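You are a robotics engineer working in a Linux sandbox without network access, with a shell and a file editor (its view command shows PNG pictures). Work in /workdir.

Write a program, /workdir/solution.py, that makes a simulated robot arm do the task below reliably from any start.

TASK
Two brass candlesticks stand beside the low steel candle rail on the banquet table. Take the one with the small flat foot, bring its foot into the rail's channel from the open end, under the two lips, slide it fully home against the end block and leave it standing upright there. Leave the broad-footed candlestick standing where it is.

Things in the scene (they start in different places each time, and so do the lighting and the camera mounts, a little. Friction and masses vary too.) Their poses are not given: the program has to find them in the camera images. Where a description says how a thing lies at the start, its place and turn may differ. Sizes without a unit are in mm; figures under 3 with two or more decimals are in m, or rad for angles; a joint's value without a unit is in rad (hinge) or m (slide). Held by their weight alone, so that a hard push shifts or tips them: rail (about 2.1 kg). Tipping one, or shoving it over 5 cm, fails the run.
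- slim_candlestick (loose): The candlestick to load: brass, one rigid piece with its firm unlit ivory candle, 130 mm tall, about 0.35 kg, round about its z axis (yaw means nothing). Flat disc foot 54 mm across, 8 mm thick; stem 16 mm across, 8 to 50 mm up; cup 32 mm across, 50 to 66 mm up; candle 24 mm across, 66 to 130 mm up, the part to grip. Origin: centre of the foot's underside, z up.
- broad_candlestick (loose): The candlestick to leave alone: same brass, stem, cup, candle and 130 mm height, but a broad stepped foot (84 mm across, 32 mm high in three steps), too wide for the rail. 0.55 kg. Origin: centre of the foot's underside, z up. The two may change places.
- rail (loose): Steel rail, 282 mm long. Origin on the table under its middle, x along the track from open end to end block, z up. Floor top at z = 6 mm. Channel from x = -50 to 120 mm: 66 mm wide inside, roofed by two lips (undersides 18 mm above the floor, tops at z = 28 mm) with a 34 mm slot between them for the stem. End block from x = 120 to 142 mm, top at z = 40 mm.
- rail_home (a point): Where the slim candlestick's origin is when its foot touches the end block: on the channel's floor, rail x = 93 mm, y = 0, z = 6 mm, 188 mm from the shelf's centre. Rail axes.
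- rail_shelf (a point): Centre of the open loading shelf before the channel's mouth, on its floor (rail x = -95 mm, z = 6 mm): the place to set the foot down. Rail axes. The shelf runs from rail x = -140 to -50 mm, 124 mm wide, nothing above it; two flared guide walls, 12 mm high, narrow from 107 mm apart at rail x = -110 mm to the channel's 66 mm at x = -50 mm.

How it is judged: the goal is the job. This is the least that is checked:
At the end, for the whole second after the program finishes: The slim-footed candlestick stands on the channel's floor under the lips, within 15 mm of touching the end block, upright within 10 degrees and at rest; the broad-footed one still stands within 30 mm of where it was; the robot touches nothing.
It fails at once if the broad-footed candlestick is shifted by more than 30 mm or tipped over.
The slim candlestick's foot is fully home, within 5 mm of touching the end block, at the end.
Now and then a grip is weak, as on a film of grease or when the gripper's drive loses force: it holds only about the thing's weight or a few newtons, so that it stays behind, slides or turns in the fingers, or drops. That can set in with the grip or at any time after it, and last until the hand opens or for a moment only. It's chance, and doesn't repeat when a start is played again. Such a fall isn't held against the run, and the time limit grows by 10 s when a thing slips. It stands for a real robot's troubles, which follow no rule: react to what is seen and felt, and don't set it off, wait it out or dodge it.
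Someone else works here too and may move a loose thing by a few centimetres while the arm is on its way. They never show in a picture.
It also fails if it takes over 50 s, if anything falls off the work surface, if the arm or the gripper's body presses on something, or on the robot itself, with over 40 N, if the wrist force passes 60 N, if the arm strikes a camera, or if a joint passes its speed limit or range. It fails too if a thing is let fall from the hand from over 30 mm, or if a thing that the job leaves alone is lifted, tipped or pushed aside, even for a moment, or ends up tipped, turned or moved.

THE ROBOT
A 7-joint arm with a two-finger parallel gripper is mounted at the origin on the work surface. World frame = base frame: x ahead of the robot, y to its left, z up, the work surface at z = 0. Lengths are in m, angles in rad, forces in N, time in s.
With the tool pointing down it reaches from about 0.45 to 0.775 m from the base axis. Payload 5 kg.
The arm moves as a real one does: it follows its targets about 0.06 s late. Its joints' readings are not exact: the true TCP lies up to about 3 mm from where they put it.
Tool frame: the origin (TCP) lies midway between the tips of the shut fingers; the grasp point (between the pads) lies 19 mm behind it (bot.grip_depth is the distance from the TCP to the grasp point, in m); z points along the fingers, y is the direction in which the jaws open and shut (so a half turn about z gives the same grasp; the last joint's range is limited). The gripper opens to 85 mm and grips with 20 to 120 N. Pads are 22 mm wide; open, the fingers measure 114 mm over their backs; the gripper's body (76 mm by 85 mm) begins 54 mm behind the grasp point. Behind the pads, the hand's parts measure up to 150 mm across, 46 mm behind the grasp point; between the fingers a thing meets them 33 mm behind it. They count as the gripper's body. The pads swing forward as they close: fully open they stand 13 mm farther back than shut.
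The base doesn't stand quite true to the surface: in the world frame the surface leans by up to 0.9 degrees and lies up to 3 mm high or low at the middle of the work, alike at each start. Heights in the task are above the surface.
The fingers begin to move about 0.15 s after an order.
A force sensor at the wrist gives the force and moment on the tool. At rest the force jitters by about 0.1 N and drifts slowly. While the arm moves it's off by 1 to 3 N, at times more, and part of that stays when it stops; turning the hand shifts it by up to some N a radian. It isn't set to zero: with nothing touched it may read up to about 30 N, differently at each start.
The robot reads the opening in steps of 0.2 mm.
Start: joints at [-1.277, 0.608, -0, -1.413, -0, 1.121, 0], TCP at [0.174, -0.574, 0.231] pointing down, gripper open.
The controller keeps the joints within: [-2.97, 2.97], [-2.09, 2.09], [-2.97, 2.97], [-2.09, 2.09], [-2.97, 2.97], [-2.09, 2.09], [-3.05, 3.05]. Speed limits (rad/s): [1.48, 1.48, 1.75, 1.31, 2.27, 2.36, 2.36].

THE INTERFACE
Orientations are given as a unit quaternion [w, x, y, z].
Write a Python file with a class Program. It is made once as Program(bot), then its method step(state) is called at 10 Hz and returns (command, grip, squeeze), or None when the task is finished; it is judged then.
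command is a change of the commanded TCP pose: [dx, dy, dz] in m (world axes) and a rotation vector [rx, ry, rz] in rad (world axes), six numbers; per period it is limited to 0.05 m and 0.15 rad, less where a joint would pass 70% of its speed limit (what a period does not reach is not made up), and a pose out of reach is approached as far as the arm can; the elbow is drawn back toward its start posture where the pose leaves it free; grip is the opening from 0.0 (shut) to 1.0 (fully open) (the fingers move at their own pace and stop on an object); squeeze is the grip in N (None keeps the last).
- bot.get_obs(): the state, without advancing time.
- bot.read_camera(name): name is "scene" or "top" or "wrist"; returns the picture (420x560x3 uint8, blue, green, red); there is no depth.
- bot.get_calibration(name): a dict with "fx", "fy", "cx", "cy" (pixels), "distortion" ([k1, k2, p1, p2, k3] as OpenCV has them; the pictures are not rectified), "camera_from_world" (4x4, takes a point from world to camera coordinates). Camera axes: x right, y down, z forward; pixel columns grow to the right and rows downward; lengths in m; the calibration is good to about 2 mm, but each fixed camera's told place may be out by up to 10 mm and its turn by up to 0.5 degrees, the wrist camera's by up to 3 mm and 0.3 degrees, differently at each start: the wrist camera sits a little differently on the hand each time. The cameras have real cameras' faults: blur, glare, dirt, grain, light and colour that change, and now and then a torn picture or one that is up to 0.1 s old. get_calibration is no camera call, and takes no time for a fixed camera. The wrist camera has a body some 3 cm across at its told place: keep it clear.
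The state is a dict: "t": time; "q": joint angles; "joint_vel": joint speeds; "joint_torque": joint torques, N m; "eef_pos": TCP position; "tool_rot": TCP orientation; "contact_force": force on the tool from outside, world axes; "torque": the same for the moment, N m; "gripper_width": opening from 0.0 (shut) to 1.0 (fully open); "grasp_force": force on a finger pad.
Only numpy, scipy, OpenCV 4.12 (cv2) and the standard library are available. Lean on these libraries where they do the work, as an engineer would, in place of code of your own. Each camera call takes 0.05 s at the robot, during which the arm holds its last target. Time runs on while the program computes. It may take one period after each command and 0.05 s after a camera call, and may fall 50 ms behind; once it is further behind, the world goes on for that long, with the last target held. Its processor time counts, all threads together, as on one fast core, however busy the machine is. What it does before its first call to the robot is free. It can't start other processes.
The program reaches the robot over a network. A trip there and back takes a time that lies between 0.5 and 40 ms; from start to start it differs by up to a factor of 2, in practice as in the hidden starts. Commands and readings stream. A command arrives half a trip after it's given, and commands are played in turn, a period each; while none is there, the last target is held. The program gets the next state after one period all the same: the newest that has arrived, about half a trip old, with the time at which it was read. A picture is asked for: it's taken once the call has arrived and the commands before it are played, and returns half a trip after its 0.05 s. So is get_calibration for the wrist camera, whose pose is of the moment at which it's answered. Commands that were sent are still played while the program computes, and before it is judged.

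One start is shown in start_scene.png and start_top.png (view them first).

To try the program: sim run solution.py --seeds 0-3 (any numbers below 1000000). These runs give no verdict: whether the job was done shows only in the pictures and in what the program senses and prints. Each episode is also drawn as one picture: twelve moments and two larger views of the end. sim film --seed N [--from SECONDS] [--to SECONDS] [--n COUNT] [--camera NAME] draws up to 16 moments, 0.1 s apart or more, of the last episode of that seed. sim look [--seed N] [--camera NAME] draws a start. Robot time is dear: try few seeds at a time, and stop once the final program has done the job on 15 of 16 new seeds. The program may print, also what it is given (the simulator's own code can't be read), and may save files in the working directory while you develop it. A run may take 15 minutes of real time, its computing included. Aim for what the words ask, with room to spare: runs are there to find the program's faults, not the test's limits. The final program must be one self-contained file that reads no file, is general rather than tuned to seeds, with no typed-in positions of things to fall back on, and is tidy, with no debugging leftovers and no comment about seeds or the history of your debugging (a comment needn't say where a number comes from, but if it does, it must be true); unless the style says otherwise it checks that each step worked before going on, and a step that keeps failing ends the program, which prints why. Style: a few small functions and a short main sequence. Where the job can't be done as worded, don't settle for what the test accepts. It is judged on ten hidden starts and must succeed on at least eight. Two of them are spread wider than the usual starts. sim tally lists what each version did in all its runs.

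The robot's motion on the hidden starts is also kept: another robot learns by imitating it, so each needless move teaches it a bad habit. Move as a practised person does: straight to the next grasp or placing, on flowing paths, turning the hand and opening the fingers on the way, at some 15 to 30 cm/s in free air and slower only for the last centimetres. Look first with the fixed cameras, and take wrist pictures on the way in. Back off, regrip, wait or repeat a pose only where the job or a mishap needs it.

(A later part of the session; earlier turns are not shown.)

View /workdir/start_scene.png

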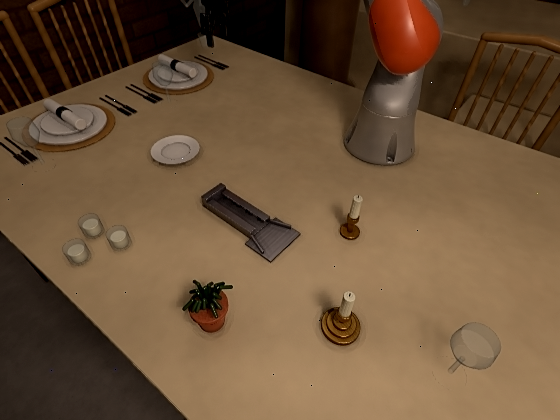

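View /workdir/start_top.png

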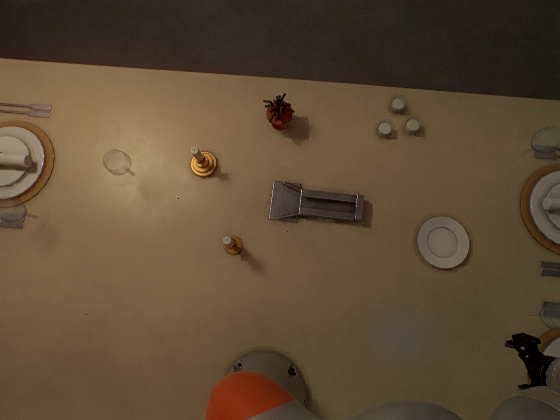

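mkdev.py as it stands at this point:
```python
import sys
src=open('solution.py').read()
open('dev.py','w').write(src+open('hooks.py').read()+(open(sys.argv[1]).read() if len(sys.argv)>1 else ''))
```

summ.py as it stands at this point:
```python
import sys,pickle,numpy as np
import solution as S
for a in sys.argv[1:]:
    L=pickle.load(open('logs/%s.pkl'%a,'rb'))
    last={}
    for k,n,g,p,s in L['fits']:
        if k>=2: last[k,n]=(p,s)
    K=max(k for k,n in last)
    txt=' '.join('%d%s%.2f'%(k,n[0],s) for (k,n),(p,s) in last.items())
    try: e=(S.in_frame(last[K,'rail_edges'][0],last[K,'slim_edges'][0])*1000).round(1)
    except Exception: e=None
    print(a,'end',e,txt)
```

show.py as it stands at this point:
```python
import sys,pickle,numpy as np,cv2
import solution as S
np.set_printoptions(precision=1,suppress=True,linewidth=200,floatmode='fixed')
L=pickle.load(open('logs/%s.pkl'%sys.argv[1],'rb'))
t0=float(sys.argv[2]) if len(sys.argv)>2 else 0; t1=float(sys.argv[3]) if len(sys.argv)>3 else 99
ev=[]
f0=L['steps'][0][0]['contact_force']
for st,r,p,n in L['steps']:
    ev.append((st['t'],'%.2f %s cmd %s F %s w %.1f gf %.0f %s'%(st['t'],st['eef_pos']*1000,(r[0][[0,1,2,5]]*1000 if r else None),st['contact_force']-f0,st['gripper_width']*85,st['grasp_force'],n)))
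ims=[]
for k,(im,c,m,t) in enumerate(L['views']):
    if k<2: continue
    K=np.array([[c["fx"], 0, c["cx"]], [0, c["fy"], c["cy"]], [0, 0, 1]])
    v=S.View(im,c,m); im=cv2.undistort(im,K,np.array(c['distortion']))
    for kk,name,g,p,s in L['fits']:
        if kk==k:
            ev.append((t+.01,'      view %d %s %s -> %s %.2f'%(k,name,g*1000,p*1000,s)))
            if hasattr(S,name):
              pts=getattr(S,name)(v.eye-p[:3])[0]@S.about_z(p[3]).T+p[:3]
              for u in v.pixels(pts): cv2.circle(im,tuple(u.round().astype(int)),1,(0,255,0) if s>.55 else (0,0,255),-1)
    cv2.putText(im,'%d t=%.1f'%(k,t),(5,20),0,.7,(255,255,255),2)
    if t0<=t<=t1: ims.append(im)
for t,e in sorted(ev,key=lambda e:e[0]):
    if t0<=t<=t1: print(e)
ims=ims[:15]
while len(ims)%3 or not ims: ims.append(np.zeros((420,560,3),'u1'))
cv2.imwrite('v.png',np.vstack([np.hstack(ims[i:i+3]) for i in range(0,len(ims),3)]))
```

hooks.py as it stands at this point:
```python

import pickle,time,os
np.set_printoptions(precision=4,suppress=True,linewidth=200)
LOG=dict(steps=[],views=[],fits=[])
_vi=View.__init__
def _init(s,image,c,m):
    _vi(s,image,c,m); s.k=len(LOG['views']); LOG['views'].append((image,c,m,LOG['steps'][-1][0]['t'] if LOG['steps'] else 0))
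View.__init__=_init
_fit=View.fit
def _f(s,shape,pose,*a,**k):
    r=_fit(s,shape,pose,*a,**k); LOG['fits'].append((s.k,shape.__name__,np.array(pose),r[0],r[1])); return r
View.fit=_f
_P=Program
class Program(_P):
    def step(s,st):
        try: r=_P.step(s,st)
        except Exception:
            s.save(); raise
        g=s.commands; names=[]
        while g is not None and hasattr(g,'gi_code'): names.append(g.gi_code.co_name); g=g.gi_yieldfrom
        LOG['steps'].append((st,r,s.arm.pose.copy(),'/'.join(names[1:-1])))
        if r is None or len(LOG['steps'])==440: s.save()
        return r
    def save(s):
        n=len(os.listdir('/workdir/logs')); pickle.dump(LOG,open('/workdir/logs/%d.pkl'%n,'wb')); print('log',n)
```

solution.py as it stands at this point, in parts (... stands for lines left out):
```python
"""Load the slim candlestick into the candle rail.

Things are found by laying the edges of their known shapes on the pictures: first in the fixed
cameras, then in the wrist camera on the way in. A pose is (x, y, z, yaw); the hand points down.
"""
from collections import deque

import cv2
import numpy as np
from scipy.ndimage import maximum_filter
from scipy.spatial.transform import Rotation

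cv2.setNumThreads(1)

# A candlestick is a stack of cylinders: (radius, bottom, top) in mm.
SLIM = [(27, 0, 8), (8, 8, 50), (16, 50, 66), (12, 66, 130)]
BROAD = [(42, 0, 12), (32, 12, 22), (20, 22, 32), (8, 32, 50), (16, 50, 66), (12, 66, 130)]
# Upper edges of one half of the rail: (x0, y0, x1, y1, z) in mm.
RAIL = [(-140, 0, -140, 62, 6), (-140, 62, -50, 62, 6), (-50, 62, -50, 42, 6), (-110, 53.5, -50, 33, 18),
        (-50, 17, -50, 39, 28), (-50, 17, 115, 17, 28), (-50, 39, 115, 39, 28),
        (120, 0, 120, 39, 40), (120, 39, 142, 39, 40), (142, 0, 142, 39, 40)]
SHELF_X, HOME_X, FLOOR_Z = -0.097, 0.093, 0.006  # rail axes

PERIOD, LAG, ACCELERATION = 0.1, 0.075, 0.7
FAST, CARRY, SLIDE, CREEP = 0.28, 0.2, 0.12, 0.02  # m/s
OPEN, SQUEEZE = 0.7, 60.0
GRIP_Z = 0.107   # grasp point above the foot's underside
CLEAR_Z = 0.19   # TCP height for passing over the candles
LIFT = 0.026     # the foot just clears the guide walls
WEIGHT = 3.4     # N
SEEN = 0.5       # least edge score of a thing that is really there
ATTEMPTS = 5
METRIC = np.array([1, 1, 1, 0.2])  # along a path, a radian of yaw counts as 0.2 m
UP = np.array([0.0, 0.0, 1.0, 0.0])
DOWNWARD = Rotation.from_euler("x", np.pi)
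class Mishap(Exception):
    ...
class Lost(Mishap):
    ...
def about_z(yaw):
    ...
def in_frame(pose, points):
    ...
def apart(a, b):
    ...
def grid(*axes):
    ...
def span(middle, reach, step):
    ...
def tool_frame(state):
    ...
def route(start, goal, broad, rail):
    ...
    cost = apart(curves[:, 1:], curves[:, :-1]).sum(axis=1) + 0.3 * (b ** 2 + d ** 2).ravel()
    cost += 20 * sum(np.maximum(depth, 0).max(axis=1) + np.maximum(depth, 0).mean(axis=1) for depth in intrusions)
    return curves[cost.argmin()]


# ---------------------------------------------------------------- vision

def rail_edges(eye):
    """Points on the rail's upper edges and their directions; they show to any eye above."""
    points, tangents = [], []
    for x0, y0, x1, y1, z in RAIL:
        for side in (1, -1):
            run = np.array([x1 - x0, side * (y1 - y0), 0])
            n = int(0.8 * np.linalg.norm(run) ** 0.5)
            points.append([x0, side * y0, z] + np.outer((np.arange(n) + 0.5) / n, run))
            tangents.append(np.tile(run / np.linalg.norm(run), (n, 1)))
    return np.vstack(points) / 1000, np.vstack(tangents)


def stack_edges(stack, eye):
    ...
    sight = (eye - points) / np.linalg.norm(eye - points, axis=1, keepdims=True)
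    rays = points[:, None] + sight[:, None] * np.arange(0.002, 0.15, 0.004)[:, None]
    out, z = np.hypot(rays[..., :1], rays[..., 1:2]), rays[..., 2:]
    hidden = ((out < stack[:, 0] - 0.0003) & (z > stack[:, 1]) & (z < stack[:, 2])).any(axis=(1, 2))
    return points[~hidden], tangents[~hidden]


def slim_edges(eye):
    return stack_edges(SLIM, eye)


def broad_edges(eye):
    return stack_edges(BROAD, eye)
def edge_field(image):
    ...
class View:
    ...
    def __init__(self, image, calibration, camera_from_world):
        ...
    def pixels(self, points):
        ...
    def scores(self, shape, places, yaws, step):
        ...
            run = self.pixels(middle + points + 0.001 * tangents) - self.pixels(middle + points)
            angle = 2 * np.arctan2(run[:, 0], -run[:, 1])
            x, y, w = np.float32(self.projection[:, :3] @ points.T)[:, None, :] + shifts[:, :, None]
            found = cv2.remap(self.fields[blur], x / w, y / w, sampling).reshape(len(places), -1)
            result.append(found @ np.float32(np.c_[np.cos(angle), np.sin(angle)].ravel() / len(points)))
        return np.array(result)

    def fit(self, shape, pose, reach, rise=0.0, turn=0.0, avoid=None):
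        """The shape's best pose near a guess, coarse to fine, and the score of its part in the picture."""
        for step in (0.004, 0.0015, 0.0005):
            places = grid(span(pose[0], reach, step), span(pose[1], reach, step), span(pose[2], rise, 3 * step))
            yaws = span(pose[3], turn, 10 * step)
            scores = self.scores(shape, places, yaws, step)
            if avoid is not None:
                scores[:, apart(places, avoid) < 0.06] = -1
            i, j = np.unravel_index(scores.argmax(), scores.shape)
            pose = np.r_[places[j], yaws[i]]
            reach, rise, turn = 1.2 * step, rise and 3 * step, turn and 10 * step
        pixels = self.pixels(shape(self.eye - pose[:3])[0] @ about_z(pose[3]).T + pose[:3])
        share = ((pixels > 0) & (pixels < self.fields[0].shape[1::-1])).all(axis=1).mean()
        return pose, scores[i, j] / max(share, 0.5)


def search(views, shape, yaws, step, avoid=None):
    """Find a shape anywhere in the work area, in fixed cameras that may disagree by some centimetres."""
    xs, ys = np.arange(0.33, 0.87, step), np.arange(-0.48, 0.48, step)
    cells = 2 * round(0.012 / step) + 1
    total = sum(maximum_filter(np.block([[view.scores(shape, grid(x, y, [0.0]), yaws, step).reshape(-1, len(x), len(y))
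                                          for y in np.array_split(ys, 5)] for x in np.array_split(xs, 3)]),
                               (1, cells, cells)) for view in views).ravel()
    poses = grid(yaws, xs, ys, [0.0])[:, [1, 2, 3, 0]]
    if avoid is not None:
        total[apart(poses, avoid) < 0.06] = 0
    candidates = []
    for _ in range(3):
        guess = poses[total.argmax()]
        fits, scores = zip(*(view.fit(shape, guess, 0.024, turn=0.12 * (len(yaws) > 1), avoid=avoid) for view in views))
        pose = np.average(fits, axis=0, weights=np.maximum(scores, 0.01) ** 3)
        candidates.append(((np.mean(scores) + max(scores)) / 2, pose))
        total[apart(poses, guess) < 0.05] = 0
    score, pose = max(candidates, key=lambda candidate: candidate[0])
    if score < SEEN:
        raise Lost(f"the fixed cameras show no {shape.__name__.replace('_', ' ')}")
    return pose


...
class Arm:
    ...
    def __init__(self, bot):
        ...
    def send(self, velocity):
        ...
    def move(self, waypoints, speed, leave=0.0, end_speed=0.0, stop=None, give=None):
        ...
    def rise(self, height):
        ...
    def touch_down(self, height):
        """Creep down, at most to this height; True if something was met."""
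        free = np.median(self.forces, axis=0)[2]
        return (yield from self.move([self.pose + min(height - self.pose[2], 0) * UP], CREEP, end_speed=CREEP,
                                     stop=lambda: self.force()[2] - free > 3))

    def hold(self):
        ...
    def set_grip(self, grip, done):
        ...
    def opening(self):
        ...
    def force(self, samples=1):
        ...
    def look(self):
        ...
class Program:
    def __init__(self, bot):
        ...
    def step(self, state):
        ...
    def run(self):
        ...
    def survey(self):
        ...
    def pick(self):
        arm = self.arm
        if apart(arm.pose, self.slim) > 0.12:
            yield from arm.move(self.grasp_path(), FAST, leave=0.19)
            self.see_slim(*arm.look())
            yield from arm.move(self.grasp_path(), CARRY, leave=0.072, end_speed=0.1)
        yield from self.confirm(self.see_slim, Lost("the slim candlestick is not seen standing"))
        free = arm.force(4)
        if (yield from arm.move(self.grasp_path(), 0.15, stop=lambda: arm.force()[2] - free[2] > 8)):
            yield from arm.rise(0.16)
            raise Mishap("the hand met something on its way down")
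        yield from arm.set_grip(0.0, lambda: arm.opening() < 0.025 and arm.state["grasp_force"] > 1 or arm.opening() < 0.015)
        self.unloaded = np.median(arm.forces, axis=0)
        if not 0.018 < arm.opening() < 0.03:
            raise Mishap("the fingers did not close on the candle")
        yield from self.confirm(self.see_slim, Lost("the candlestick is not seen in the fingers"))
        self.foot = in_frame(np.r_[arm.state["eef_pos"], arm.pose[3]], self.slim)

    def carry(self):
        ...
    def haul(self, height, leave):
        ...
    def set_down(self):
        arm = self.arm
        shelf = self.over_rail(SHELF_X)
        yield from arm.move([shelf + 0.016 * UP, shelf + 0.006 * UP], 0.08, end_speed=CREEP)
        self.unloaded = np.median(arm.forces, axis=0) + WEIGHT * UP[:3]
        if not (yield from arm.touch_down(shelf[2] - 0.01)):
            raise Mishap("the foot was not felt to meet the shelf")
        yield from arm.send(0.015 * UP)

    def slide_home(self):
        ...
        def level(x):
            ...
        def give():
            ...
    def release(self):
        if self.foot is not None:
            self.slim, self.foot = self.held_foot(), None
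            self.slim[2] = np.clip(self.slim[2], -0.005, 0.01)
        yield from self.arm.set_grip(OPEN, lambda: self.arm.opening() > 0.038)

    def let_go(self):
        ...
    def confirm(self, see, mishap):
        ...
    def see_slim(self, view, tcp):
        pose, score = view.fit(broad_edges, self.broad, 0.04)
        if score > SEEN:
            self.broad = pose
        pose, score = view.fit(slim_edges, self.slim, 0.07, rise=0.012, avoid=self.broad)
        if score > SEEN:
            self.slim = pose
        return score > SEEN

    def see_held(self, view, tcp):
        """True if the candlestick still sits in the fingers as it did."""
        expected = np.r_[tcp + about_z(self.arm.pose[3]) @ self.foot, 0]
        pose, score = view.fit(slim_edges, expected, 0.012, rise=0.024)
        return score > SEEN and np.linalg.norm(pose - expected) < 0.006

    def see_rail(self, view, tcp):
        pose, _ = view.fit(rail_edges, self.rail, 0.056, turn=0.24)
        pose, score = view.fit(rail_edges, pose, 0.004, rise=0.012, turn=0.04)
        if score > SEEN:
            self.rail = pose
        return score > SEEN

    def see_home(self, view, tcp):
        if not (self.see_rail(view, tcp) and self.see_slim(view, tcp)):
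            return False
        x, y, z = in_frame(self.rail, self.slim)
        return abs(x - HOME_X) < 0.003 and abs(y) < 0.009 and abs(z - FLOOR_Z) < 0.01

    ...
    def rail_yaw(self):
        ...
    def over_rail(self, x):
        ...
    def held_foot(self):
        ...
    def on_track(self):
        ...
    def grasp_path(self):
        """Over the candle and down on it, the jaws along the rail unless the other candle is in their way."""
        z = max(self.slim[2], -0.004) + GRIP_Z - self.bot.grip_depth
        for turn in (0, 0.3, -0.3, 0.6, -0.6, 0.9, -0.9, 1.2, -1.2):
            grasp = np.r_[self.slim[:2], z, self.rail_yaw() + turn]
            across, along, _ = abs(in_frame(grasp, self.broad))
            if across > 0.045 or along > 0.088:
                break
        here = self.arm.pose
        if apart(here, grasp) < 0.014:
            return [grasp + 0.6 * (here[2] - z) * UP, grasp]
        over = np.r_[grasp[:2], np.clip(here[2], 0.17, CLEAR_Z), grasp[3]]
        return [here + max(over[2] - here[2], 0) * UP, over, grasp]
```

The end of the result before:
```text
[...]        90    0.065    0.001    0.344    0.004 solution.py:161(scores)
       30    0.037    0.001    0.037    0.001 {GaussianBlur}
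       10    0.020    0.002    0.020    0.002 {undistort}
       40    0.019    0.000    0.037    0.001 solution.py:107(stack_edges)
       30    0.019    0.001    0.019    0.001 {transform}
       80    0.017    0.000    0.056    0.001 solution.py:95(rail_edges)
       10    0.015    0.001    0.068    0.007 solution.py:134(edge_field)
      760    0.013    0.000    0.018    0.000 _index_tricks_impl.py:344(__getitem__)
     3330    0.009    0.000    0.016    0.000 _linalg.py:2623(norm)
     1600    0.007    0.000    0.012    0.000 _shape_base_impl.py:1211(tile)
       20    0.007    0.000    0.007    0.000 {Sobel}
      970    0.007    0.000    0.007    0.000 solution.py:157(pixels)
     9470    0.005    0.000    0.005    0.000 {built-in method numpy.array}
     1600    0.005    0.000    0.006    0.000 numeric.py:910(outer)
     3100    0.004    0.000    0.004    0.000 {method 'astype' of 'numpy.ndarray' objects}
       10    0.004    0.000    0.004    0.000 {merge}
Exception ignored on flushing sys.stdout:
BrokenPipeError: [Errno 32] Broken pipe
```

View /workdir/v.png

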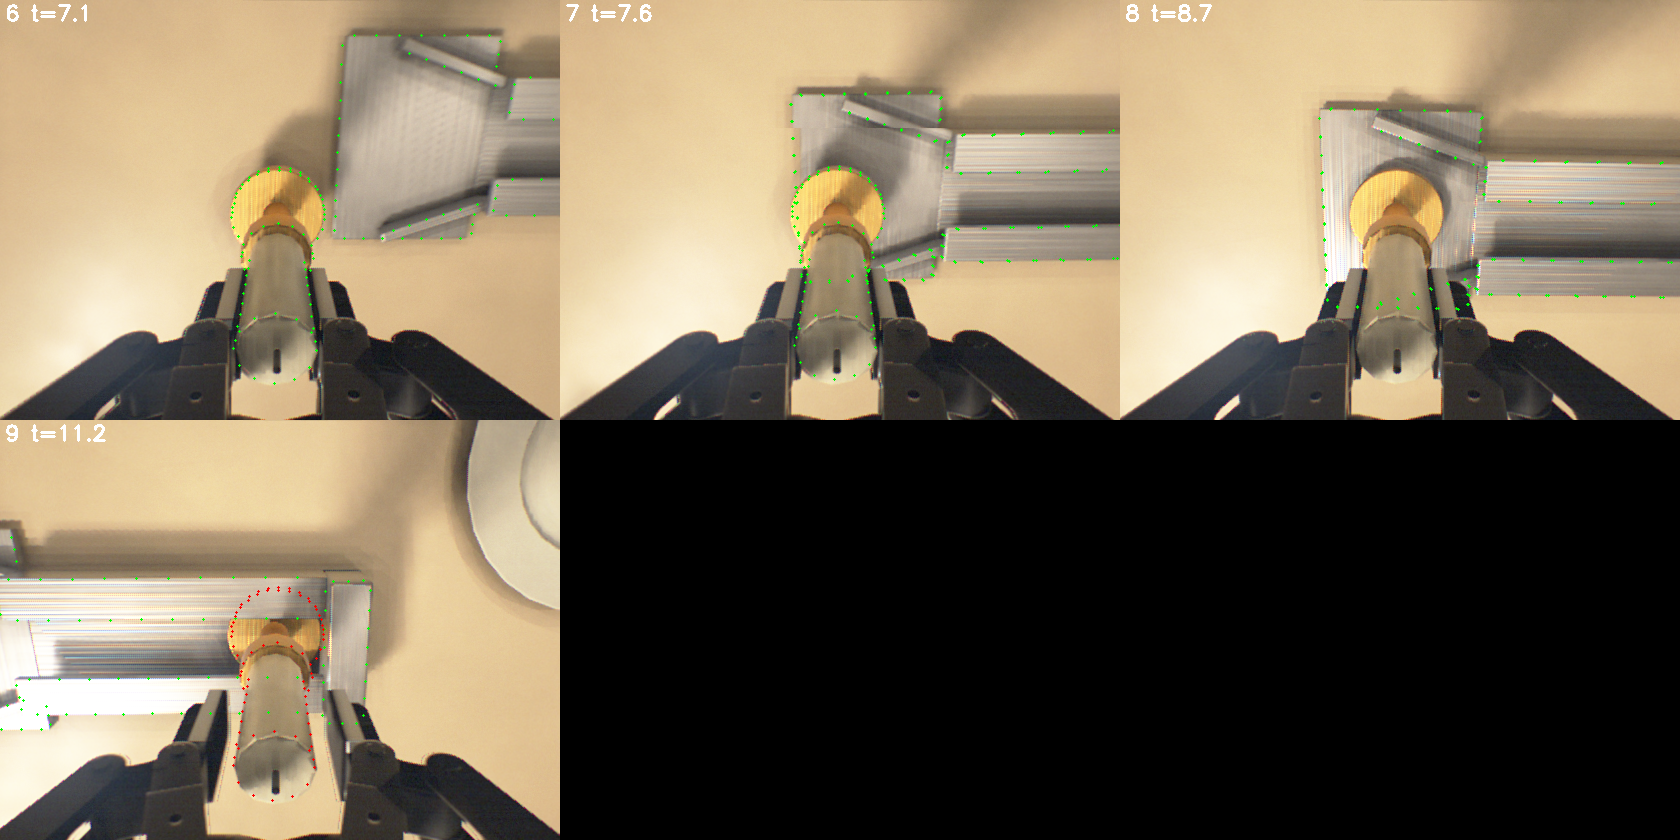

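```bash
cd /workdir; python3 - <<'E'
s=open('solution.py').read()
def rep(a,b):
    global s
    assert s.count(a)==1,(s.count(a),a)
    s=s.replace(a,b)
rep("FAST, CARRY, SLIDE, CREEP = 0.28, 0.2, 0.12, 0.02  # m/s","FAST, CARRY, SLIDE, CREEP, TOUCH = 0.28, 0.2, 0.13, 0.02, 0.007  # m/s")
rep("0.7, 60.0","0.7, 25.0")
rep("from collections import deque\n","from collections import deque\nfrom functools import cache\n")
rep('''def rail_edges(eye):
    """Points on the rail's upper edges and their directions; they show to any eye above."""
''','''@cache
def rail_outline():
    """Points on the rail's upper edges and their directions."""
''')
rep('''def slim_edges(eye):''','''def rail_edges(eye):
    return rail_outline()


def slim_edges(eye):''')
rep("* UP], CREEP, end_speed=CREEP,\n","* UP], TOUCH, end_speed=TOUCH,\n")
rep('''        yield from arm.move([shelf + 0.016 * UP, shelf + 0.006 * UP], 0.08, end_speed=CREEP)
''','''        shelf[2] += (self.slim[2] - self.rail[2]) / 2  # the table under the candlestick gives a second height
        yield from arm.move([shelf + 0.014 * UP, shelf + 0.003 * UP], 0.06)
''')
rep("        yield from arm.send(0.015 * UP)\n","        yield from arm.send(TOUCH * UP)\n")
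rep("np.linalg.norm(pose - expected) < 0.006","np.linalg.norm(pose - expected) < 0.0045")
rep("self.arm.opening() > 0.038","self.arm.opening() > 0.05")
rep('''        pose, score = view.fit(slim_edges, self.slim, 0.07, rise=0.012, avoid=self.broad)
''','''        pose, score = view.fit(self.uncovered_edges, self.slim, 0.07, rise=0.012, avoid=self.broad)
''')
rep('''    def see_held(''','''    def uncovered_edges(self, eye):
        """The slim candlestick's edges without those under the rail's lips."""
        points, tangents = slim_edges(eye)
        x, y, z = in_frame(self.rail, points + self.slim[:3]).T
        shown = ~((x > -0.05) & (abs(abs(y) - 0.028) < 0.013) & (z < 0.028))
        return points[shown], tangents[shown]

    def see_held(''')
rep('''        if apart(here, grasp) < 0.014:
''','''        across, along, _ = abs(in_frame(here, grasp))
        if across < 0.03 and along < 0.014:
''')
rep("np.clip(here[2], 0.17, CLEAR_Z), grasp[3]]","here[2] if 0.14 < here[2] < CLEAR_Z else CLEAR_Z, grasp[3]]")
a=s.index("        yield from self.confirm(self.see_slim, Lost(\"the slim candlestick is not seen standing\"))")
b=s.index("        yield from arm.set_grip(0.0")
s=s[:a]+'''        for _ in range(3):
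            yield from self.confirm(self.see_slim, Lost("the slim candlestick is not seen standing"))
            if np.linalg.norm((self.grasp_path()[-1] - arm.pose) * METRIC) < 0.005:
                break
            free = arm.force(4)
            if (yield from arm.move(self.grasp_path(), 0.15, stop=lambda: arm.force()[2] - free[2] > 8)):
                yield from arm.rise(0.16)
                raise Mishap("the hand met something on its way down")
'''+s[b:]
open('solution.py','w').write(s)

h=open('hooks.py').read()
h=h.replace("(s.k,shape.__name__,","(s.k,shape.__name__.replace('uncovered','slim'),")
h=h.replace("        try: r=_P.step(s,st)","        c0=time.process_time()\n        try: r=_P.step(s,st)")
h=h.replace("'/'.join(names[1:-1])))","'/'.join(names[1:-1])+' cpu%d'%((time.process_time()-c0)*1000)))")
h=h.replace("if r is None or len(LOG['steps'])==440: s.save()","if r is None or len(LOG['steps'])==400: s.save()")
open('hooks.py','w').write(h)
E
python3 mkdev.py; sim run dev.py --seeds 1,4,5 | grep -v drawn; python3 summ.py 3 4 5; python3 show.py 3 3.3
```

```text
seed 1: ran (13.67 s, 0.47 s of it while the program computed)
  peaks (forces smoothed over 0.04 s; joint_speed as a share of its limit): {'wrist_N': 8.85, 'joint_speed': 0.5}
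  printed:
    The candlestick is home.
    log 4
seed 4: ran (12.63 s, 0.56 s of it while the program computed)
  peaks (forces smoothed over 0.04 s; joint_speed as a share of its limit): {'wrist_N': 13.56, 'joint_speed': 0.45}
  printed:
    The candlestick is home.
    log 3
seed 5: ran (13.92 s, 0.51 s of it while the program computed)
  peaks (forces smoothed over 0.04 s; joint_speed as a share of its limit): {'wrist_N': 7.11, 'joint_speed': 0.5}
  printed:
    The candlestick is home.
    log 5
3 run
3 end [95.6  1.6  1. ] 2b0.61 2s0.83 3b0.68 3s1.00 4b0.47 4s0.97 5b0.21 5s1.15 6s1.18 7s1.15 7r0.81 8s1.17 8r1.14 9r1.07 10r0.90 10b0.00 10s0.80
4 end [95.6 -0.   3.7] 2b0.74 2s0.71 3b0.64 3s0.95 4b0.29 4s0.88 5b0.24 5s0.95 6b0.22 6s1.16 7s1.16 8s1.02 8r0.62 9s1.12 9r0.94 10r0.96 11r0.86 11b0.00 11s0.73
5 end [95.6 -0.6  4. ] 2b0.95 2s0.97 3b1.00 3s0.88 4b1.06 4s0.79 5b1.05 5s0.98 6s1.01 7s0.98 7r1.02 8s1.01 8r0.72 9r0.91 10r0.95 10b0.00 10s0.69
3.36 [511.5  15.2 198.5] cmd [13.6 23.7 -1.3 30.1] F [ 1.5 -0.2  1.0] w 59.5 gf 0 pick/move cpu0
3.46 [525.1  38.9 197.2] cmd [13.6 23.7 -1.3 30.1] F [ 2.2 -1.0 -0.6] w 59.5 gf 0 pick/move cpu0
3.56 [538.7  62.6 195.8] cmd [13.6 23.7 -1.3 30.1] F [ 1.4 -0.2  0.6] w 59.5 gf 0 pick/move cpu0
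      view 2 broad_edges [488.8 187.5   0.0   0.0] -> [497.3 184.5   0.0   0.0] 0.61
      view 2 slim_edges [598.0 166.7   0.0   0.0] -> [604.5 173.7  -9.0   0.0] 0.83
3.66 [552.2  86.3 194.5] cmd [10.6 17.7 -0.9 20.6] F [ 0.3  0.5 -1.4] w 59.5 gf 0 pick/move cpu40
3.83 [564.7 107.8 193.2] cmd [10.2 16.8 -0.8 19.3] F [-0.3 -3.2  0.5] w 59.5 gf 0 pick/move cpu0
3.92 [575.1 125.0 192.5] cmd [10.1 16.5 -3.5 19.1] F [ 0.6 -0.1 -0.3] w 59.5 gf 0 pick/move cpu0
4.03 [585.3 141.8 190.7] cmd [ 8.4 13.9 -9.7 16.0] F [ 0.6 -0.4 -0.4] w 59.5 gf 0 pick/move cpu0
4.12 [594.8 157.5 185.0] cmd [  5.2   8.5 -12.6   9.9] F [ 1.7 -0.0 -0.1] w 59.5 gf 0 pick/move cpu0
4.22 [602.0 169.4 174.0] cmd [  1.6   2.7 -12.9   3.3] F [2.0 0.6 0.3] w 59.5 gf 0 pick/move cpu0
      view 3 broad_edges [497.3 184.5   0.0   0.0] -> [499.8 188.5   0.0   0.0] 0.68
      view 3 slim_edges [604.5 173.7  -9.0   0.0] -> [604.0 171.7 -15.0   0.0] 1.00
4.33 [605.7 175.8 161.2] cmd [ -1.1  -2.3 -14.8  -1.2] F [ 1.3  0.3 -0.6] w 59.5 gf 0 pick/move cpu32
4.49 [606.5 176.6 147.7] cmd [ -0.6  -1.2 -14.9  -0.4] F [1.2 0.5 1.5] w 59.5 gf 0 pick/move cpu0
4.59 [605.5 174.5 132.9] cmd [ -0.4  -0.8 -15.0  -0.2] F [ 0.9  0.4 -0.3] w 59.5 gf 0 pick/move cpu0
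4.69 [604.9 173.4 117.8] cmd [ -0.3  -0.7 -13.0  -0.2] F [ 1.3 -0.6  0.2] w 59.5 gf 0 pick/move cpu0
4.79 [604.5 172.7 103.6] cmd [-0.2 -0.5 -8.8 -0.1] F [ 1.0 -1.4  1.2] w 59.5 gf 0 pick/move cpu0
4.89 [604.1 172.1  92.0] cmd [-0.1 -0.1 -2.3  0.1] F [ 1.2  0.6 -0.2] w 59.5 gf 0 pick/move cpu0
      view 4 broad_edges [499.8 188.5   0.0   0.0] -> [506.3 190.0   0.0   0.0] 0.47
      view 4 slim_edges [604.0 171.7 -15.0   0.0] -> [604.5 170.2  -4.5   0.0] 0.97
4.99 [603.8 171.7  85.5] cmd [0.0 0.0 0.0 0.1] F [ 0.6 -0.1 -1.0] w 59.5 gf 0 pick/set_grip/hold cpu36
5.16 [604.0 171.7  84.2] cmd [0.0 0.0 0.0 0.1] F [ 0.8  0.3 -0.1] w 59.5 gf 0 pick/set_grip/hold cpu0
5.26 [604.0 171.7  84.3] cmd [0.0 0.0 0.0 0.1] F [ 0.7  0.0 -0.2] w 56.0 gf 0 pick/set_grip/hold cpu0
5.36 [604.0 171.7  84.3] cmd [0.0 0.0 0.0 0.1] F [0.7 0.4 0.0] w 41.3 gf 0 pick/set_grip/hold cpu0
5.46 [604.0 171.7  84.3] cmd [0.0 0.0 0.0 0.0] F [ 0.4 -0.6  0.1] w 26.4 gf 0 pick/set_grip/hold cpu0
      view 5 broad_edges [499.8 188.5   0.0   0.0] -> [542.8 188.0   0.0   0.0] 0.21
      view 5 slim_edges [604.5 170.2  -4.5   0.0] -> [605.0 170.7  -3.0   0.0] 1.15
5.56 [604.1 171.6  84.4] cmd [0.0 0.0 7.0 0.0] F [ 0.4 -0.4  1.6] w 23.1 gf 28 carry/move cpu33
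5.72 [603.8 171.6  86.7] cmd [ 0.0  0.0 10.0  0.0] F [ 0.8 -0.2 -3.6] w 23.1 gf 27 carry/move cpu0
5.83 [603.8 171.6  94.8] cmd [0.0 0.0 5.5 0.0] F [ 0.7 -0.6 -3.2] w 23.1 gf 27 carry/move cpu0
      view 6 slim_edges [605.1 170.7  16.8   0.0] -> [605.6 170.7  15.3   0.0] 1.18
5.92 [604.1 171.7 103.3] cmd [ 3.4 -6.1  4.7  0.0] F [ 0.5 -0.5 -2.6] w 23.1 gf 27 carry/haul/move cpu42
6.09 [605.1 169.6 108.4] cmd [  6.6 -11.7   1.9  -0.1] F [ 0.4  1.3 -4.0] w 23.1 gf 27 carry/haul/move cpu0
6.19 [609.8 161.6 112.1] cmd [  9.6 -17.0  -1.4  -0.1] F [-0.2  1.5 -2.3] w 23.1 gf 27 carry/haul/move cpu0
      view 7 slim_edges [620.4 143.4  25.2   0.0] -> [620.4 143.4  25.2   0.0] 1.15
      view 7 rail_edges [  637.2   -35.1     0.0 -1907.0] -> [  646.7   -31.6     0.0 -1902.0] 0.74
      view 7 rail_edges [  646.7   -31.6     0.0 -1902.0] -> [  646.2   -32.6    -3.0 -1902.0] 0.81
6.29 [617.6 147.9 112.8] cmd [ 11.4 -16.4  -0.7   1.0] F [-0.3  0.9 -1.9] w 23.1 gf 27 carry/haul/move cpu53
6.52 [627.6 131.5 111.6] cmd [ 11.4 -16.4  -0.4   0.7] F [-0.6  3.9 -2.6] w 23.1 gf 27 carry/haul/move cpu0
6.62 [639.1 114.5 111.1] cmd [ 11.0 -15.9  -0.2   1.0] F [ 0.7  0.1 -3.2] w 23.1 gf 27 carry/haul/move cpu0
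6.72 [650.4  98.1 110.7] cmd [  8.8 -12.7  -0.2   1.0] F [ 0.7  0.4 -3.3] w 23.1 gf 27 carry/haul/move cpu0
6.82 [660.6  83.2 110.5] cmd [ 6.5 -9.4 -0.1  0.8] F [ 1.2  0.4 -3.8] w 23.1 gf 27 carry/haul/move cpu0
      view 8 slim_edges [670.4  69.4  22.9   0.0] -> [670.4  69.4  22.9   0.0] 1.17
      view 8 rail_edges [  646.2   -32.6    -3.0 -1902.0] -> [  646.7   -32.6    -3.0 -1902.0] 1.14
      view 8 rail_edges [  646.7   -32.6    -3.0 -1902.0] -> [  646.7   -32.6    -3.0 -1902.0] 1.14
6.92 [668.5  71.7 110.3] cmd [ 3.2 -4.4 -3.7  0.5] F [ 1.3  0.1 -2.4] w 23.1 gf 27 set_down/move cpu44
7.08 [673.9  64.3 108.9] cmd [ 0.6 -0.7 -5.9  0.1] F [ 0.5  0.9 -2.6] w 23.1 gf 27 set_down/move cpu0
7.18 [676.1  61.2 104.4] cmd [ 0.6 -0.7 -5.9  0.1] F [ 1.7 -0.9 -2.5] w 23.1 gf 27 set_down/move cpu0
7.28 [676.6  60.7  98.4] cmd [ 0.2 -0.2 -1.5  0.0] F [ 1.5  0.1 -2.7] w 23.1 gf 27 set_down/move cpu0
7.38 [676.9  60.2  94.0] cmd [ 0.0  0.0 -0.7  0.0] F [ 0.7 -0.0 -3.8] w 23.1 gf 27 set_down/touch_down/move cpu0
7.48 [677.1  60.1  92.9] cmd [ 0.0  0.0 -0.7  0.0] F [ 0.6 -0.2 -2.9] w 23.1 gf 27 set_down/touch_down/move cpu0
7.58 [677.2  60.1  92.2] cmd [ 0.0  0.0 -0.7 -0.0] F [ 0.5  0.1 -3.2] w 23.1 gf 27 set_down/touch_down/move cpu0
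7.68 [677.2  60.1  91.6] cmd [ 0.0  0.0 -0.7 -0.0] F [ 0.8 -0.1 -3.4] w 23.1 gf 27 set_down/touch_down/move cpu0
7.78 [677.1  60.1  90.8] cmd [ 0.0  0.0 -0.7 -0.0] F [ 0.9  0.0 -3.2] w 23.1 gf 27 set_down/touch_down/move cpu0
7.88 [677.2  60.1  90.2] cmd [ 0.0  0.0 -0.7  0.0] F [ 1.8  0.1 -3.1] w 23.1 gf 27 set_down/touch_down/move cpu0
7.98 [677.2  60.1  89.5] cmd [ 0.0  0.0 -0.7 -0.0] F [ 1.1  0.7 -3.1] w 23.1 gf 27 set_down/touch_down/move cpu0
8.08 [677.3  60.0  89.1] cmd [0.0 0.0 0.7 0.0] F [-1.3 -1.8 11.5] w 23.1 gf 29 set_down cpu0
      view 9 rail_edges [  646.7   -32.6    -3.0 -1902.0] -> [  646.7   -33.1    -3.0 -1892.0] 0.97
      view 9 rail_edges [  646.7   -33.1    -3.0 -1892.0] -> [  646.2   -33.1    -4.5 -1892.0] 1.07
8.18 [677.4  60.0  89.2] cmd [-2.9 -6.3  0.7  5.7] F [-0.4 -0.6  6.0] w 23.1 gf 28 slide_home/move cpu48
8.35 [676.1  58.0  89.3] cmd [ -4.4 -12.2  -0.5   2.2] F [ 1.2  2.0 -3.2] w 23.1 gf 27 slide_home/move cpu0
8.45 [672.7  49.6  89.5] cmd [ -4.2 -12.3  -0.4   0.5] F [ 0.1  1.2 -2.7] w 23.1 gf 27 slide_home/move cpu0
8.55 [668.4  37.1  89.1] cmd [ -4.2 -12.3  -0.4   0.4] F [ 0.1 -0.2 -3.5] w 23.1 gf 27 slide_home/move cpu0
8.65 [664.2  24.7  88.8] cmd [ -4.1 -12.3  -0.1   0.3] F [ 1.3  0.2 -0.4] w 23.1 gf 28 slide_home/move cpu0
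8.75 [660.2  12.4  88.6] cmd [ -4.1 -12.3  -0.1   0.2] F [1.0 0.7 0.0] w 23.1 gf 28 slide_home/move cpu0
8.85 [656.0   0.1  88.4] cmd [ -4.1 -12.3  -0.1   0.2] F [ 0.6  1.1 -0.4] w 23.1 gf 28 slide_home/move cpu1
8.95 [651.9 -12.3  88.3] cmd [ -4.1 -12.3  -0.1   0.1] F [ 1.9  1.0 -0.6] w 23.1 gf 28 slide_home/move cpu0
9.05 [647.8 -24.6  88.2] cmd [ -4.1 -12.3  -0.1   0.1] F [ 0.1  0.4 -0.4] w 23.1 gf 28 slide_home/move cpu0
9.15 [643.6 -37.0  88.0] cmd [ -4.1 -12.3  -0.1   0.1] F [ 1.3  0.4 -0.3] w 23.1 gf 28 slide_home/move cpu0
9.25 [639.5 -49.3  87.9] cmd [ -4.1 -12.3  -0.3   0.0] F [ 1.4 -0.4 -2.5] w 23.1 gf 28 slide_home/move cpu0
9.35 [635.4 -61.6  87.7] cmd [ -4.1 -12.3  -0.1   0.0] F [ 0.9  0.6 -0.1] w 23.1 gf 28 slide_home/move cpu0
9.45 [631.3 -73.9  87.5] cmd [ -4.1 -12.3  -0.1   0.0] F [ 1.4  0.4 -0.4] w 23.1 gf 28 slide_home/move cpu0
9.55 [627.2 -86.3  87.4] cmd [ -4.0 -11.9  -0.1   0.0] F [ 1.7  0.5 -0.7] w 23.1 gf 28 slide_home/move cpu0
9.65 [623.1 -98.5  87.2] cmd [-2.6 -7.9 -0.2  0.0] F [ 1.3 -0.3 -1.4] w 23.1 gf 28 slide_home/move cpu0
9.75 [ 619.7 -109.0   87.1] cmd [-0.4 -1.2 -0.0  0.1] F [ 0.9 -0.3  0.3] w 23.1 gf 28 slide_home/move cpu0
9.85 [ 617.9 -114.5   87.0] cmd [-0.6 -1.9 -0.0  0.1] F [ 0.7 -0.9  0.6] w 23.1 gf 28 slide_home/move cpu0
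9.95 [ 617.4 -115.7   87.0] cmd [-0.6 -1.9 -0.0 -0.0] F [1.1 0.4 0.5] w 23.1 gf 28 slide_home/move cpu0
10.05 [ 616.8 -117.5   87.0] cmd [-0.6 -1.9 -0.0 -0.0] F [0.2 0.8 0.3] w 23.1 gf 28 slide_home/move cpu0
10.15 [ 616.2 -119.4   86.9] cmd [-0.6 -1.9  0.0 -0.0] F [0.6 0.6 0.9] w 23.1 gf 28 slide_home/move cpu0
10.25 [ 615.6 -121.1   86.9] cmd [ 0.0  0.0  0.0 -0.1] F [ 2.9  6.3 -1.8] w 23.1 gf 28 release/set_grip/hold cpu0
10.35 [ 615.2 -122.2   86.8] cmd [ 0.0  0.0  0.0 -0.0] F [ 2.0  3.8 -1.9] w 23.1 gf 28 release/set_grip/hold cpu0
10.45 [ 615.1 -122.3   86.8] cmd [ 0.0  0.0  0.0 -0.0] F [ 0.4 -0.3  0.1] w 26.7 gf 0 release/set_grip/hold cpu0
10.55 [ 615.1 -122.6   86.9] cmd [0.0 0.0 0.0 0.0] F [0.6 0.0 0.6] w 41.3 gf 0 release/set_grip/hold cpu0
      view 10 rail_edges [  646.2   -33.1    -4.5 -1892.0] -> [  644.7   -33.1    -4.5 -1902.0] 0.88
      view 10 rail_edges [  644.7   -33.1    -4.5 -1902.0] -> [  644.7   -32.1    -6.0 -1902.0] 0.90
      view 10 broad_edges [499.8 188.5   0.0   0.0] -> [453.3 142.0   0.0   0.0] 0.00
      view 10 slim_edges [ 616.1 -123.5   -0.5    0.0] -> [ 615.1 -123.0   -5.0    0.0] 0.80
10.65 [ 615.1 -122.6   86.9] cmd [0.0 0.0 7.0 0.0] F [0.5 0.1 0.3] w 56.2 gf 0 rise/move cpu53
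10.82 [ 614.9 -122.5   89.3] cmd [ 0.0  0.0 14.0  0.0] F [ 0.6 -0.1 -1.3] w 59.5 gf 0 rise/move cpu0
10.92 [ 614.9 -122.6   98.9] cmd [ 0.0  0.0 17.2  0.0] F [ 0.7  0.2 -1.7] w 59.5 gf 0 rise/move cpu0
11.02 [ 615.0 -122.6  114.2] cmd [ 0.0  0.0 13.2  0.0] F [1.0 0.3 0.3] w 59.5 gf 0 rise/move cpu0
11.12 [ 615.2 -122.6  130.1] cmd [0.0 0.0 9.1 0.0] F [ 0.1 -0.2  1.1] w 59.5 gf 0 rise/move cpu0
11.22 [ 615.3 -122.6  141.8] cmd [0.0 0.0 2.7 0.0] F [ 0.3 -0.0  0.7] w 59.5 gf 0 rise/move cpu0
11.32 [ 615.3 -122.6  148.6] cmd None F [0.5 0.0 0.4] w 59.5 gf 0  cpu0
```

```bash
cd /workdir; python3 - <<'E'
import pickle,cv2,numpy as np,solution as S
out=[]
for n in (3,4,5):
    L=pickle.load(open(f'logs/{n}.pkl','rb')); k=len(L['views'])-1; im,c,m,t=L['views'][k]; v=S.View(im,c,m)
    im=cv2.resize(im,None,fx=3,fy=3,interpolation=cv2.INTER_CUBIC)
    last={nm:p for kk,nm,g,p,s in L['fits'] if kk==k}
    for nm in ('rail_edges','slim_edges'):
        p=last[nm]
        for u in v.pixels(getattr(S,nm)(v.eye-p[:3])[0]@S.about_z(p[3]).T+p[:3]): cv2.circle(im,tuple((u*3+1).round().astype(int)),2,(0,255,0),-1)
    out.append(im[400:1200,600:1200])
cv2.imwrite('v.png',np.hstack(out))
E
ls -t pics | head -3
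```

View /workdir/v.png

```text
film_20_5.png
film_20_4.png
film_20_1.png
```

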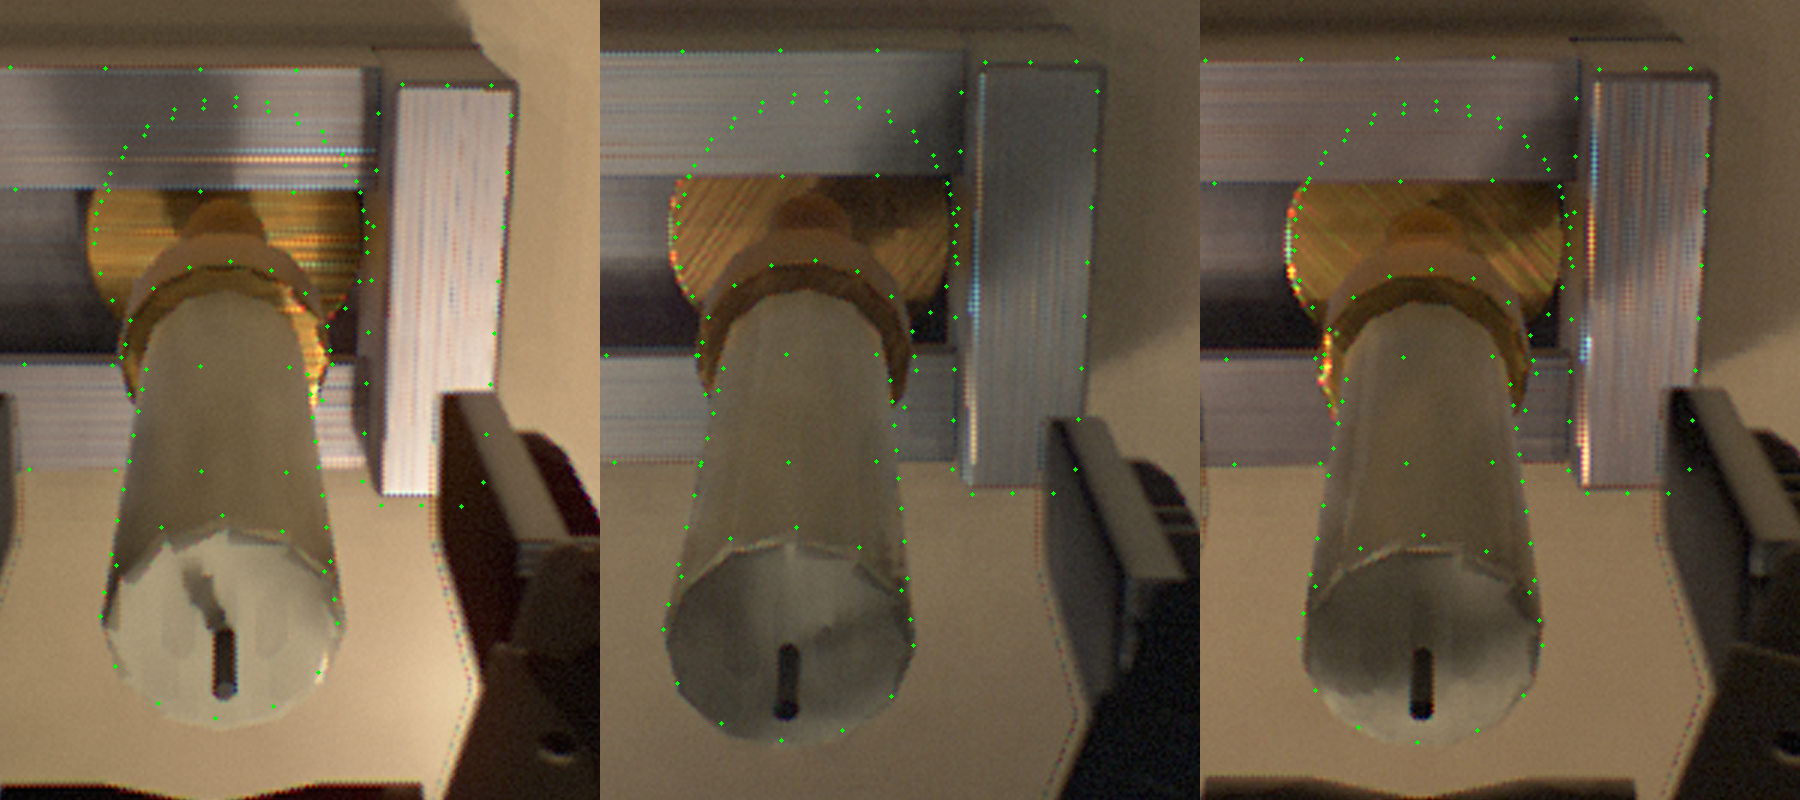

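```bash
cd /workdir; python3 - <<'E'
import pickle,cv2,numpy as np,solution as S
V=[]
for n in (0,1,2,3,4,5):
    L=pickle.load(open(f'logs/{n}.pkl','rb')); k=len(L['views'])-1; im,c,m,t=L['views'][k]
    last={nm:p for kk,nm,g,p,s in L['fits'] if kk==k}
    V.append((S.View(im,c,m),last))
base=S.RAIL[:7]; res=[]
for x0 in (120,121,122,123):
  for x1 in (141,142,143):
    for w in (38,39):
      S.RAIL=base+[(x0,0,x0,w,40),(x0,w,x1,w,40),(x1,0,x1,w,40)]; S.rail_outline.cache_clear()
      r=[v.fit(S.rail_edges,l['rail_edges'],.004,rise=.012,turn=.04) for v,l in V]
      res.append((round(float(np.mean([s for p,s in r])),3),x0,x1,w,[round(float(S.in_frame(p,l['slim_edges'])[0]*1000),1) for (p,s),(v,l) in zip(r,V)]))
for r in sorted(res,reverse=True)[:8]: print(r)
E
```

```text
(1.025, 122, 141, 38, [93.5, 95.6, 94.8, 94.7, 94.9, 95.2])
(1.012, 123, 142, 38, [94.0, 95.9, 95.3, 95.5, 95.6, 96.1])
(1.009, 122, 142, 38, [94.0, 95.9, 95.3, 94.7, 95.1, 95.6])
(1.005, 123, 143, 38, [94.0, 96.5, 95.9, 95.5, 96.2, 96.1])
(1.003, 123, 141, 38, [93.5, 95.6, 94.4, 95.2, 94.5, 94.7])
(1.0, 122, 141, 39, [93.5, 95.6, 94.8, 94.7, 94.9, 95.2])
(0.99, 123, 142, 39, [94.0, 96.5, 95.3, 95.5, 95.8, 96.1])
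(0.987, 122, 142, 39, [94.0, 95.6, 95.3, 94.7, 95.1, 95.6])
```

```bash
cd /workdir; python3 show.py 4 3.5 6.6 | cut -c1-140; python3 - <<'E'
s=open('solution.py').read()
def rep(a,b):
    global s
    assert s.count(a)==1,(s.count(a),a)
    s=s.replace(a,b)
rep("(120, 0, 120, 39, 40), (120, 39, 142, 39, 40), (142, 0, 142, 39, 40)]","(122, 0, 122, 38, 40), (122, 38, 141, 38, 40), (141, 0, 141, 38, 40)]")
rep("abs(x - HOME_X) < 0.003 and","-0.0015 < x - HOME_X < 0.007 and")
rep("turn=0.0, avoid=None):\n        \"\"\"The shape","turn=0.0, avoid=None, steps=(0.004, 0.0015, 0.0005)):\n        \"\"\"The shape")
rep("for step in (0.004, 0.0015, 0.0005):","for step in steps:")
rep('''        pose, _ = view.fit(rail_edges, self.rail, 0.056, turn=0.24)
        pose, score = view.fit(rail_edges, pose, 0.004, rise=0.012, turn=0.04)
''','''        pose, _ = view.fit(rail_edges, self.rail, 0.06, turn=0.24, steps=[0.006])
        pose, score = view.fit(rail_edges, pose, 0.008, rise=0.012, turn=0.04)
''')
open('solution.py','w').write(s)
E
cat > retest.py <<'E'
import pickle,sys,time,numpy as np,solution as S
np.set_printoptions(precision=1,suppress=True)
rng=np.random.default_rng(0)
for n in sys.argv[1:]:
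    L=pickle.load(open(f'logs/{n}.pkl','rb'))
    last={(k,nm):(p,s) for k,nm,g,p,s in L['fits'] if k>=2 and nm=='rail_edges'}
    for (k,nm),(p,s) in last.items():
        v=S.View(*L['views'][k][:3]); P=S.Program.__new__(S.Program); e=[]
        for i in range(12):
            P.rail=p*[1,1,0,1]+rng.uniform(-1,1,4)*[.045,.045,0,.2]; t=time.process_time(); ok=P.see_rail(v,None); dt=time.process_time()-t
            e.append(np.linalg.norm((P.rail-p)*[1,1,0,.1])*1000 if ok else -1)
        print(n,k,'%.2f'%s,np.array(e),int(dt*1000))
E
OMP_NUM_THREADS=1 OPENBLAS_NUM_THREADS=1 python3 retest.py 0 1 2 3 4 5
```

```text
3.51 [456.2  77.5 200.2] cmd [10.5 24.3 -1.2 45.8] F [-1.0  0.9  0.6] w 59.5 gf 0 pick/move cpu0
3.61 [466.7 101.8 199.0] cmd [10.5 24.3 -1.2 45.8] F [ 0.5  0.9 -1.5] w 59.5 gf 0 pick/move cpu0
3.71 [477.2 126.1 197.9] cmd [10.5 24.3 -1.2 45.8] F [ 0.4  0.8 -0.2] w 59.5 gf 0 pick/move cpu0
3.81 [487.7 150.4 196.7] cmd [10.5 24.3 -1.2 45.8] F [0.5 0.4 0.0] w 59.5 gf 0 pick/move cpu0
3.91 [498.2 174.6 195.5] cmd [10.5 24.3 -1.2 45.8] F [-1.2  0.9 -0.6] w 59.5 gf 0 pick/move cpu0
      view 2 broad_edges [441.9 203.6   0.0   0.0] -> [436.4 198.1   0.0   0.0] 0.74
      view 2 slim_edges [547.7 289.3   0.0   0.0] -> [540.2 290.3  -4.5   0.0] 0.71
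4.01 [508.7 198.9 194.4] cmd [ 6.6 18.9 -0.9 35.2] F [-0.5  1.6 -1.0] w 59.5 gf 0 pick/move cpu25
4.17 [517.8 221.2 193.2] cmd [ 5.8 17.9 -0.8 33.6] F [-0.6 -1.4  0.1] w 59.5 gf 0 pick/move cpu0
4.27 [524.0 239.6 192.5] cmd [ 5.7 17.5 -4.3 33.0] F [1.1 0.9 0.3] w 59.5 gf 0 pick/move cpu0
4.37 [529.8 257.5 190.4] cmd [  4.6  14.3 -10.3  26.9] F [1.0 0.6 2.4] w 59.5 gf 0 pick/move cpu0
4.47 [535.1 274.0 183.9] cmd [  2.7   8.5 -12.9  16.2] F [0.4 1.7 0.7] w 59.5 gf 0 pick/move cpu0
4.57 [538.8 286.2 172.5] cmd [  0.7   2.2 -12.6   4.7] F [1.2 1.8 0.8] w 59.5 gf 0 pick/move cpu0
      view 3 broad_edges [436.4 198.1   0.0   0.0] -> [437.9 200.1   0.0   0.0] 0.64
      view 3 slim_edges [540.2 290.3  -4.5   0.0] -> [540.7 287.3   0.0   0.0] 0.95
4.67 [540.7 292.3 159.6] cmd [ -0.2  -2.6 -14.8  -1.7] F [ 0.8  1.6 -0.5] w 59.5 gf 0 pick/move cpu31
4.83 [541.3 292.8 146.2] cmd [ -0.1  -1.3 -14.9  -0.5] F [0.5 1.8 2.7] w 59.5 gf 0 pick/move cpu0
4.93 [541.0 290.4 131.5] cmd [ -0.1  -1.0 -15.0  -0.3] F [-0.3  0.8  0.1] w 59.5 gf 0 pick/move cpu0
5.03 [540.9 289.2 116.4] cmd [ -0.1  -0.8 -11.4  -0.2] F [-0.2  0.8  0.9] w 59.5 gf 0 pick/move cpu0
5.13 [540.7 288.2 102.7] cmd [-0.0 -0.5 -7.1 -0.1] F [0.7 1.3 0.0] w 59.5 gf 0 pick/move cpu0
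      view 4 broad_edges [437.9 200.1   0.0   0.0] -> [440.4 189.1   0.0   0.0] 0.29
      view 4 slim_edges [540.7 287.3   0.0   0.0] -> [538.2 285.3 -10.5   0.0] 0.88
5.23 [540.6 287.6  92.8] cmd [-2.5 -2.0 -4.2  0.3] F [ 0.3  2.2 -0.6] w 59.5 gf 0 pick/move cpu23
      view 5 broad_edges [437.9 200.1   0.0   0.0] -> [455.9 187.6   0.0   0.0] 0.24
      view 5 slim_edges [538.2 285.3 -10.5   0.0] -> [540.2 286.3  -3.0   0.0] 0.95
5.40 [539.7 286.6  86.8] cmd [0.0 0.0 0.0 0.2] F [0.4 1.1 0.8] w 59.5 gf 0 pick/set_grip/hold cpu26
5.57 [538.1 285.2  84.2] cmd [0.0 0.0 0.0 0.1] F [0.3 1.3 0.4] w 59.5 gf 0 pick/set_grip/hold cpu0
5.67 [538.2 285.3  84.3] cmd [0.0 0.0 0.0 0.1] F [-0.2  1.1  0.2] w 56.0 gf 0 pick/set_grip/hold cpu0
5.77 [538.2 285.3  84.3] cmd [0.0 0.0 0.0 0.1] F [-0.3  1.2  0.1] w 41.3 gf 0 pick/set_grip/hold cpu0
5.87 [538.2 285.3  84.3] cmd [0.0 0.0 0.0 0.1] F [ 0.4 -1.4  1.5] w 26.4 gf 1 pick/set_grip/hold cpu0
      view 6 broad_edges [437.9 200.1   0.0   0.0] -> [451.4 168.1   0.0   0.0] 0.22
      view 6 slim_edges [540.2 286.3  -3.0   0.0] -> [540.7 287.8   0.0   0.0] 1.16
5.97 [538.2 285.2  84.3] cmd [0.0 0.0 7.0 0.1] F [-0.1  0.3  1.9] w 23.1 gf 28 carry/move cpu34
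6.13 [537.9 285.1  86.6] cmd [ 0.0  0.0 10.0  0.0] F [-0.1  1.5 -6.0] w 23.1 gf 27 carry/move cpu0
6.23 [537.9 285.2  94.7] cmd [0.0 0.0 5.5 0.0] F [-0.2  2.1 -4.9] w 23.1 gf 27 carry/move cpu0
      view 7 slim_edges [540.6 287.9  19.7   0.0] -> [540.6 287.9  19.7   0.0] 1.16
6.33 [538.2 285.3 103.3] cmd [ 1.8 -6.7  4.8  0.0] F [-0.1  1.5 -4.2] w 23.1 gf 28 carry/haul/move cpu34
6.50 [538.6 282.9 108.4] cmd [  2.9 -13.0   2.0  -0.1] F [-0.1  1.9 -5.6] w 23.1 gf 28 carry/haul/move cpu0
6.60 [540.9 274.0 112.1] cmd [  1.4 -19.1  -1.3  -0.1] F [ 0.1  2.6 -4.4] w 23.1 gf 28 carry/haul/move cpu0
0 6 0.55 [ 8.8 14.6 14.1  2.3  5.5 15.5 14.8 15.  14.5  2.4  8.6 13.4] 9
0 7 0.79 [0.1 0.3 0.2 0.5 0.2 0.2 0.4 0.2 0.3 0.3 0.3 1.6] 8
0 8 0.87 [0.2 0.2 0.3 0.7 0.2 0.2 0.6 0.4 0.3 0.4 0.7 0.3] 8
0 9 1.08 [0.6 0.9 1.  0.7 0.9 0.8 0.7 0.7 1.  0.9 0.6 0.1] 9
1 6 1.04 [0.5 0.1 0.4 0.2 0.  0.5 0.5 0.5 0.2 0.5 0.2 0.7] 9
1 7 0.83 [0.6 0.3 4.  0.2 0.2 0.8 0.4 0.5 0.3 0.3 0.4 4.1] 8
1 8 0.99 [0.2 0.2 0.1 0.2 0.3 0.3 0.3 0.3 0.7 0.2 0.6 0.5] 8
1 9 0.88 [ 1.   0.7  0.8  1.   1.4  0.7 22.8  1.1  1.1  0.9  1.   1.3] 8
2 6 0.66 [2.3 2.1 2.1 2.1 3.  0.4 0.4 3.3 2.3 1.3 0.3 0.5] 10
2 7 0.98 [0.4 0.4 0.5 0.7 0.4 0.6 0.2 0.5 0.4 0.1 0.5 0.2] 7
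2 8 0.93 [0.5 0.7 0.9 0.9 0.7 0.9 1.  0.9 0.7 1.  1.4 1.1] 8
2 9 0.88 [0.9 0.7 1.  0.6 0.8 0.6 0.7 0.7 0.9 0.6 0.6 0.5] 8
3 7 0.81 [4.7 0.4 0.5 0.7 0.4 0.8 0.3 0.4 0.2 4.8 0.6 0.7] 10
3 8 1.14 [0.3 0.2 0.3 0.4 0.3 0.2 0.4 0.1 0.3 0.2 0.4 0.3] 8
3 9 1.07 [0.7 0.9 0.5 0.9 0.7 0.6 0.4 0.9 0.9 0.6 0.5 0.8] 8
3 10 0.90 [1.2 1.  1.  1.1 1.2 1.2 1.3 0.9 1.  1.2 1.1 0.9] 9
4 8 0.62 [ 0.4  2.2  6.1  0.2 23.2  0.3  2.2  2.4 27.3  0.4  0.4 27.6] 8
4 9 0.94 [0.4 0.3 0.1 0.5 0.2 0.3 0.3 0.2 0.2 0.1 0.2 0.4] 8
4 10 0.96 [0.4 0.6 0.6 0.4 0.4 0.1 0.5 0.3 0.4 0.5 0.6 0.4] 8
4 11 0.86 [1.1 0.6 0.8 1.  1.1 0.9 0.9 0.9 0.9 0.7 0.9 0.5] 8
5 7 1.02 [0.4 0.7 0.9 0.5 0.6 0.6 0.3 0.6 0.5 0.6 0.3 0.5] 9
5 8 0.72 [1.5 1.6 1.5 1.7 1.8 2.  2.1 1.7 1.4 1.8 2.1 2.1] 8
5 9 0.91 [0.3 0.3 0.4 0.5 0.4 0.4 0.2 0.2 0.3 0.4 0.3 0.5] 9
5 10 0.95 [0.9 1.  0.7 0.7 1.  0.9 0.5 0.6 0.8 0.8 0.5 0.6] 9
```

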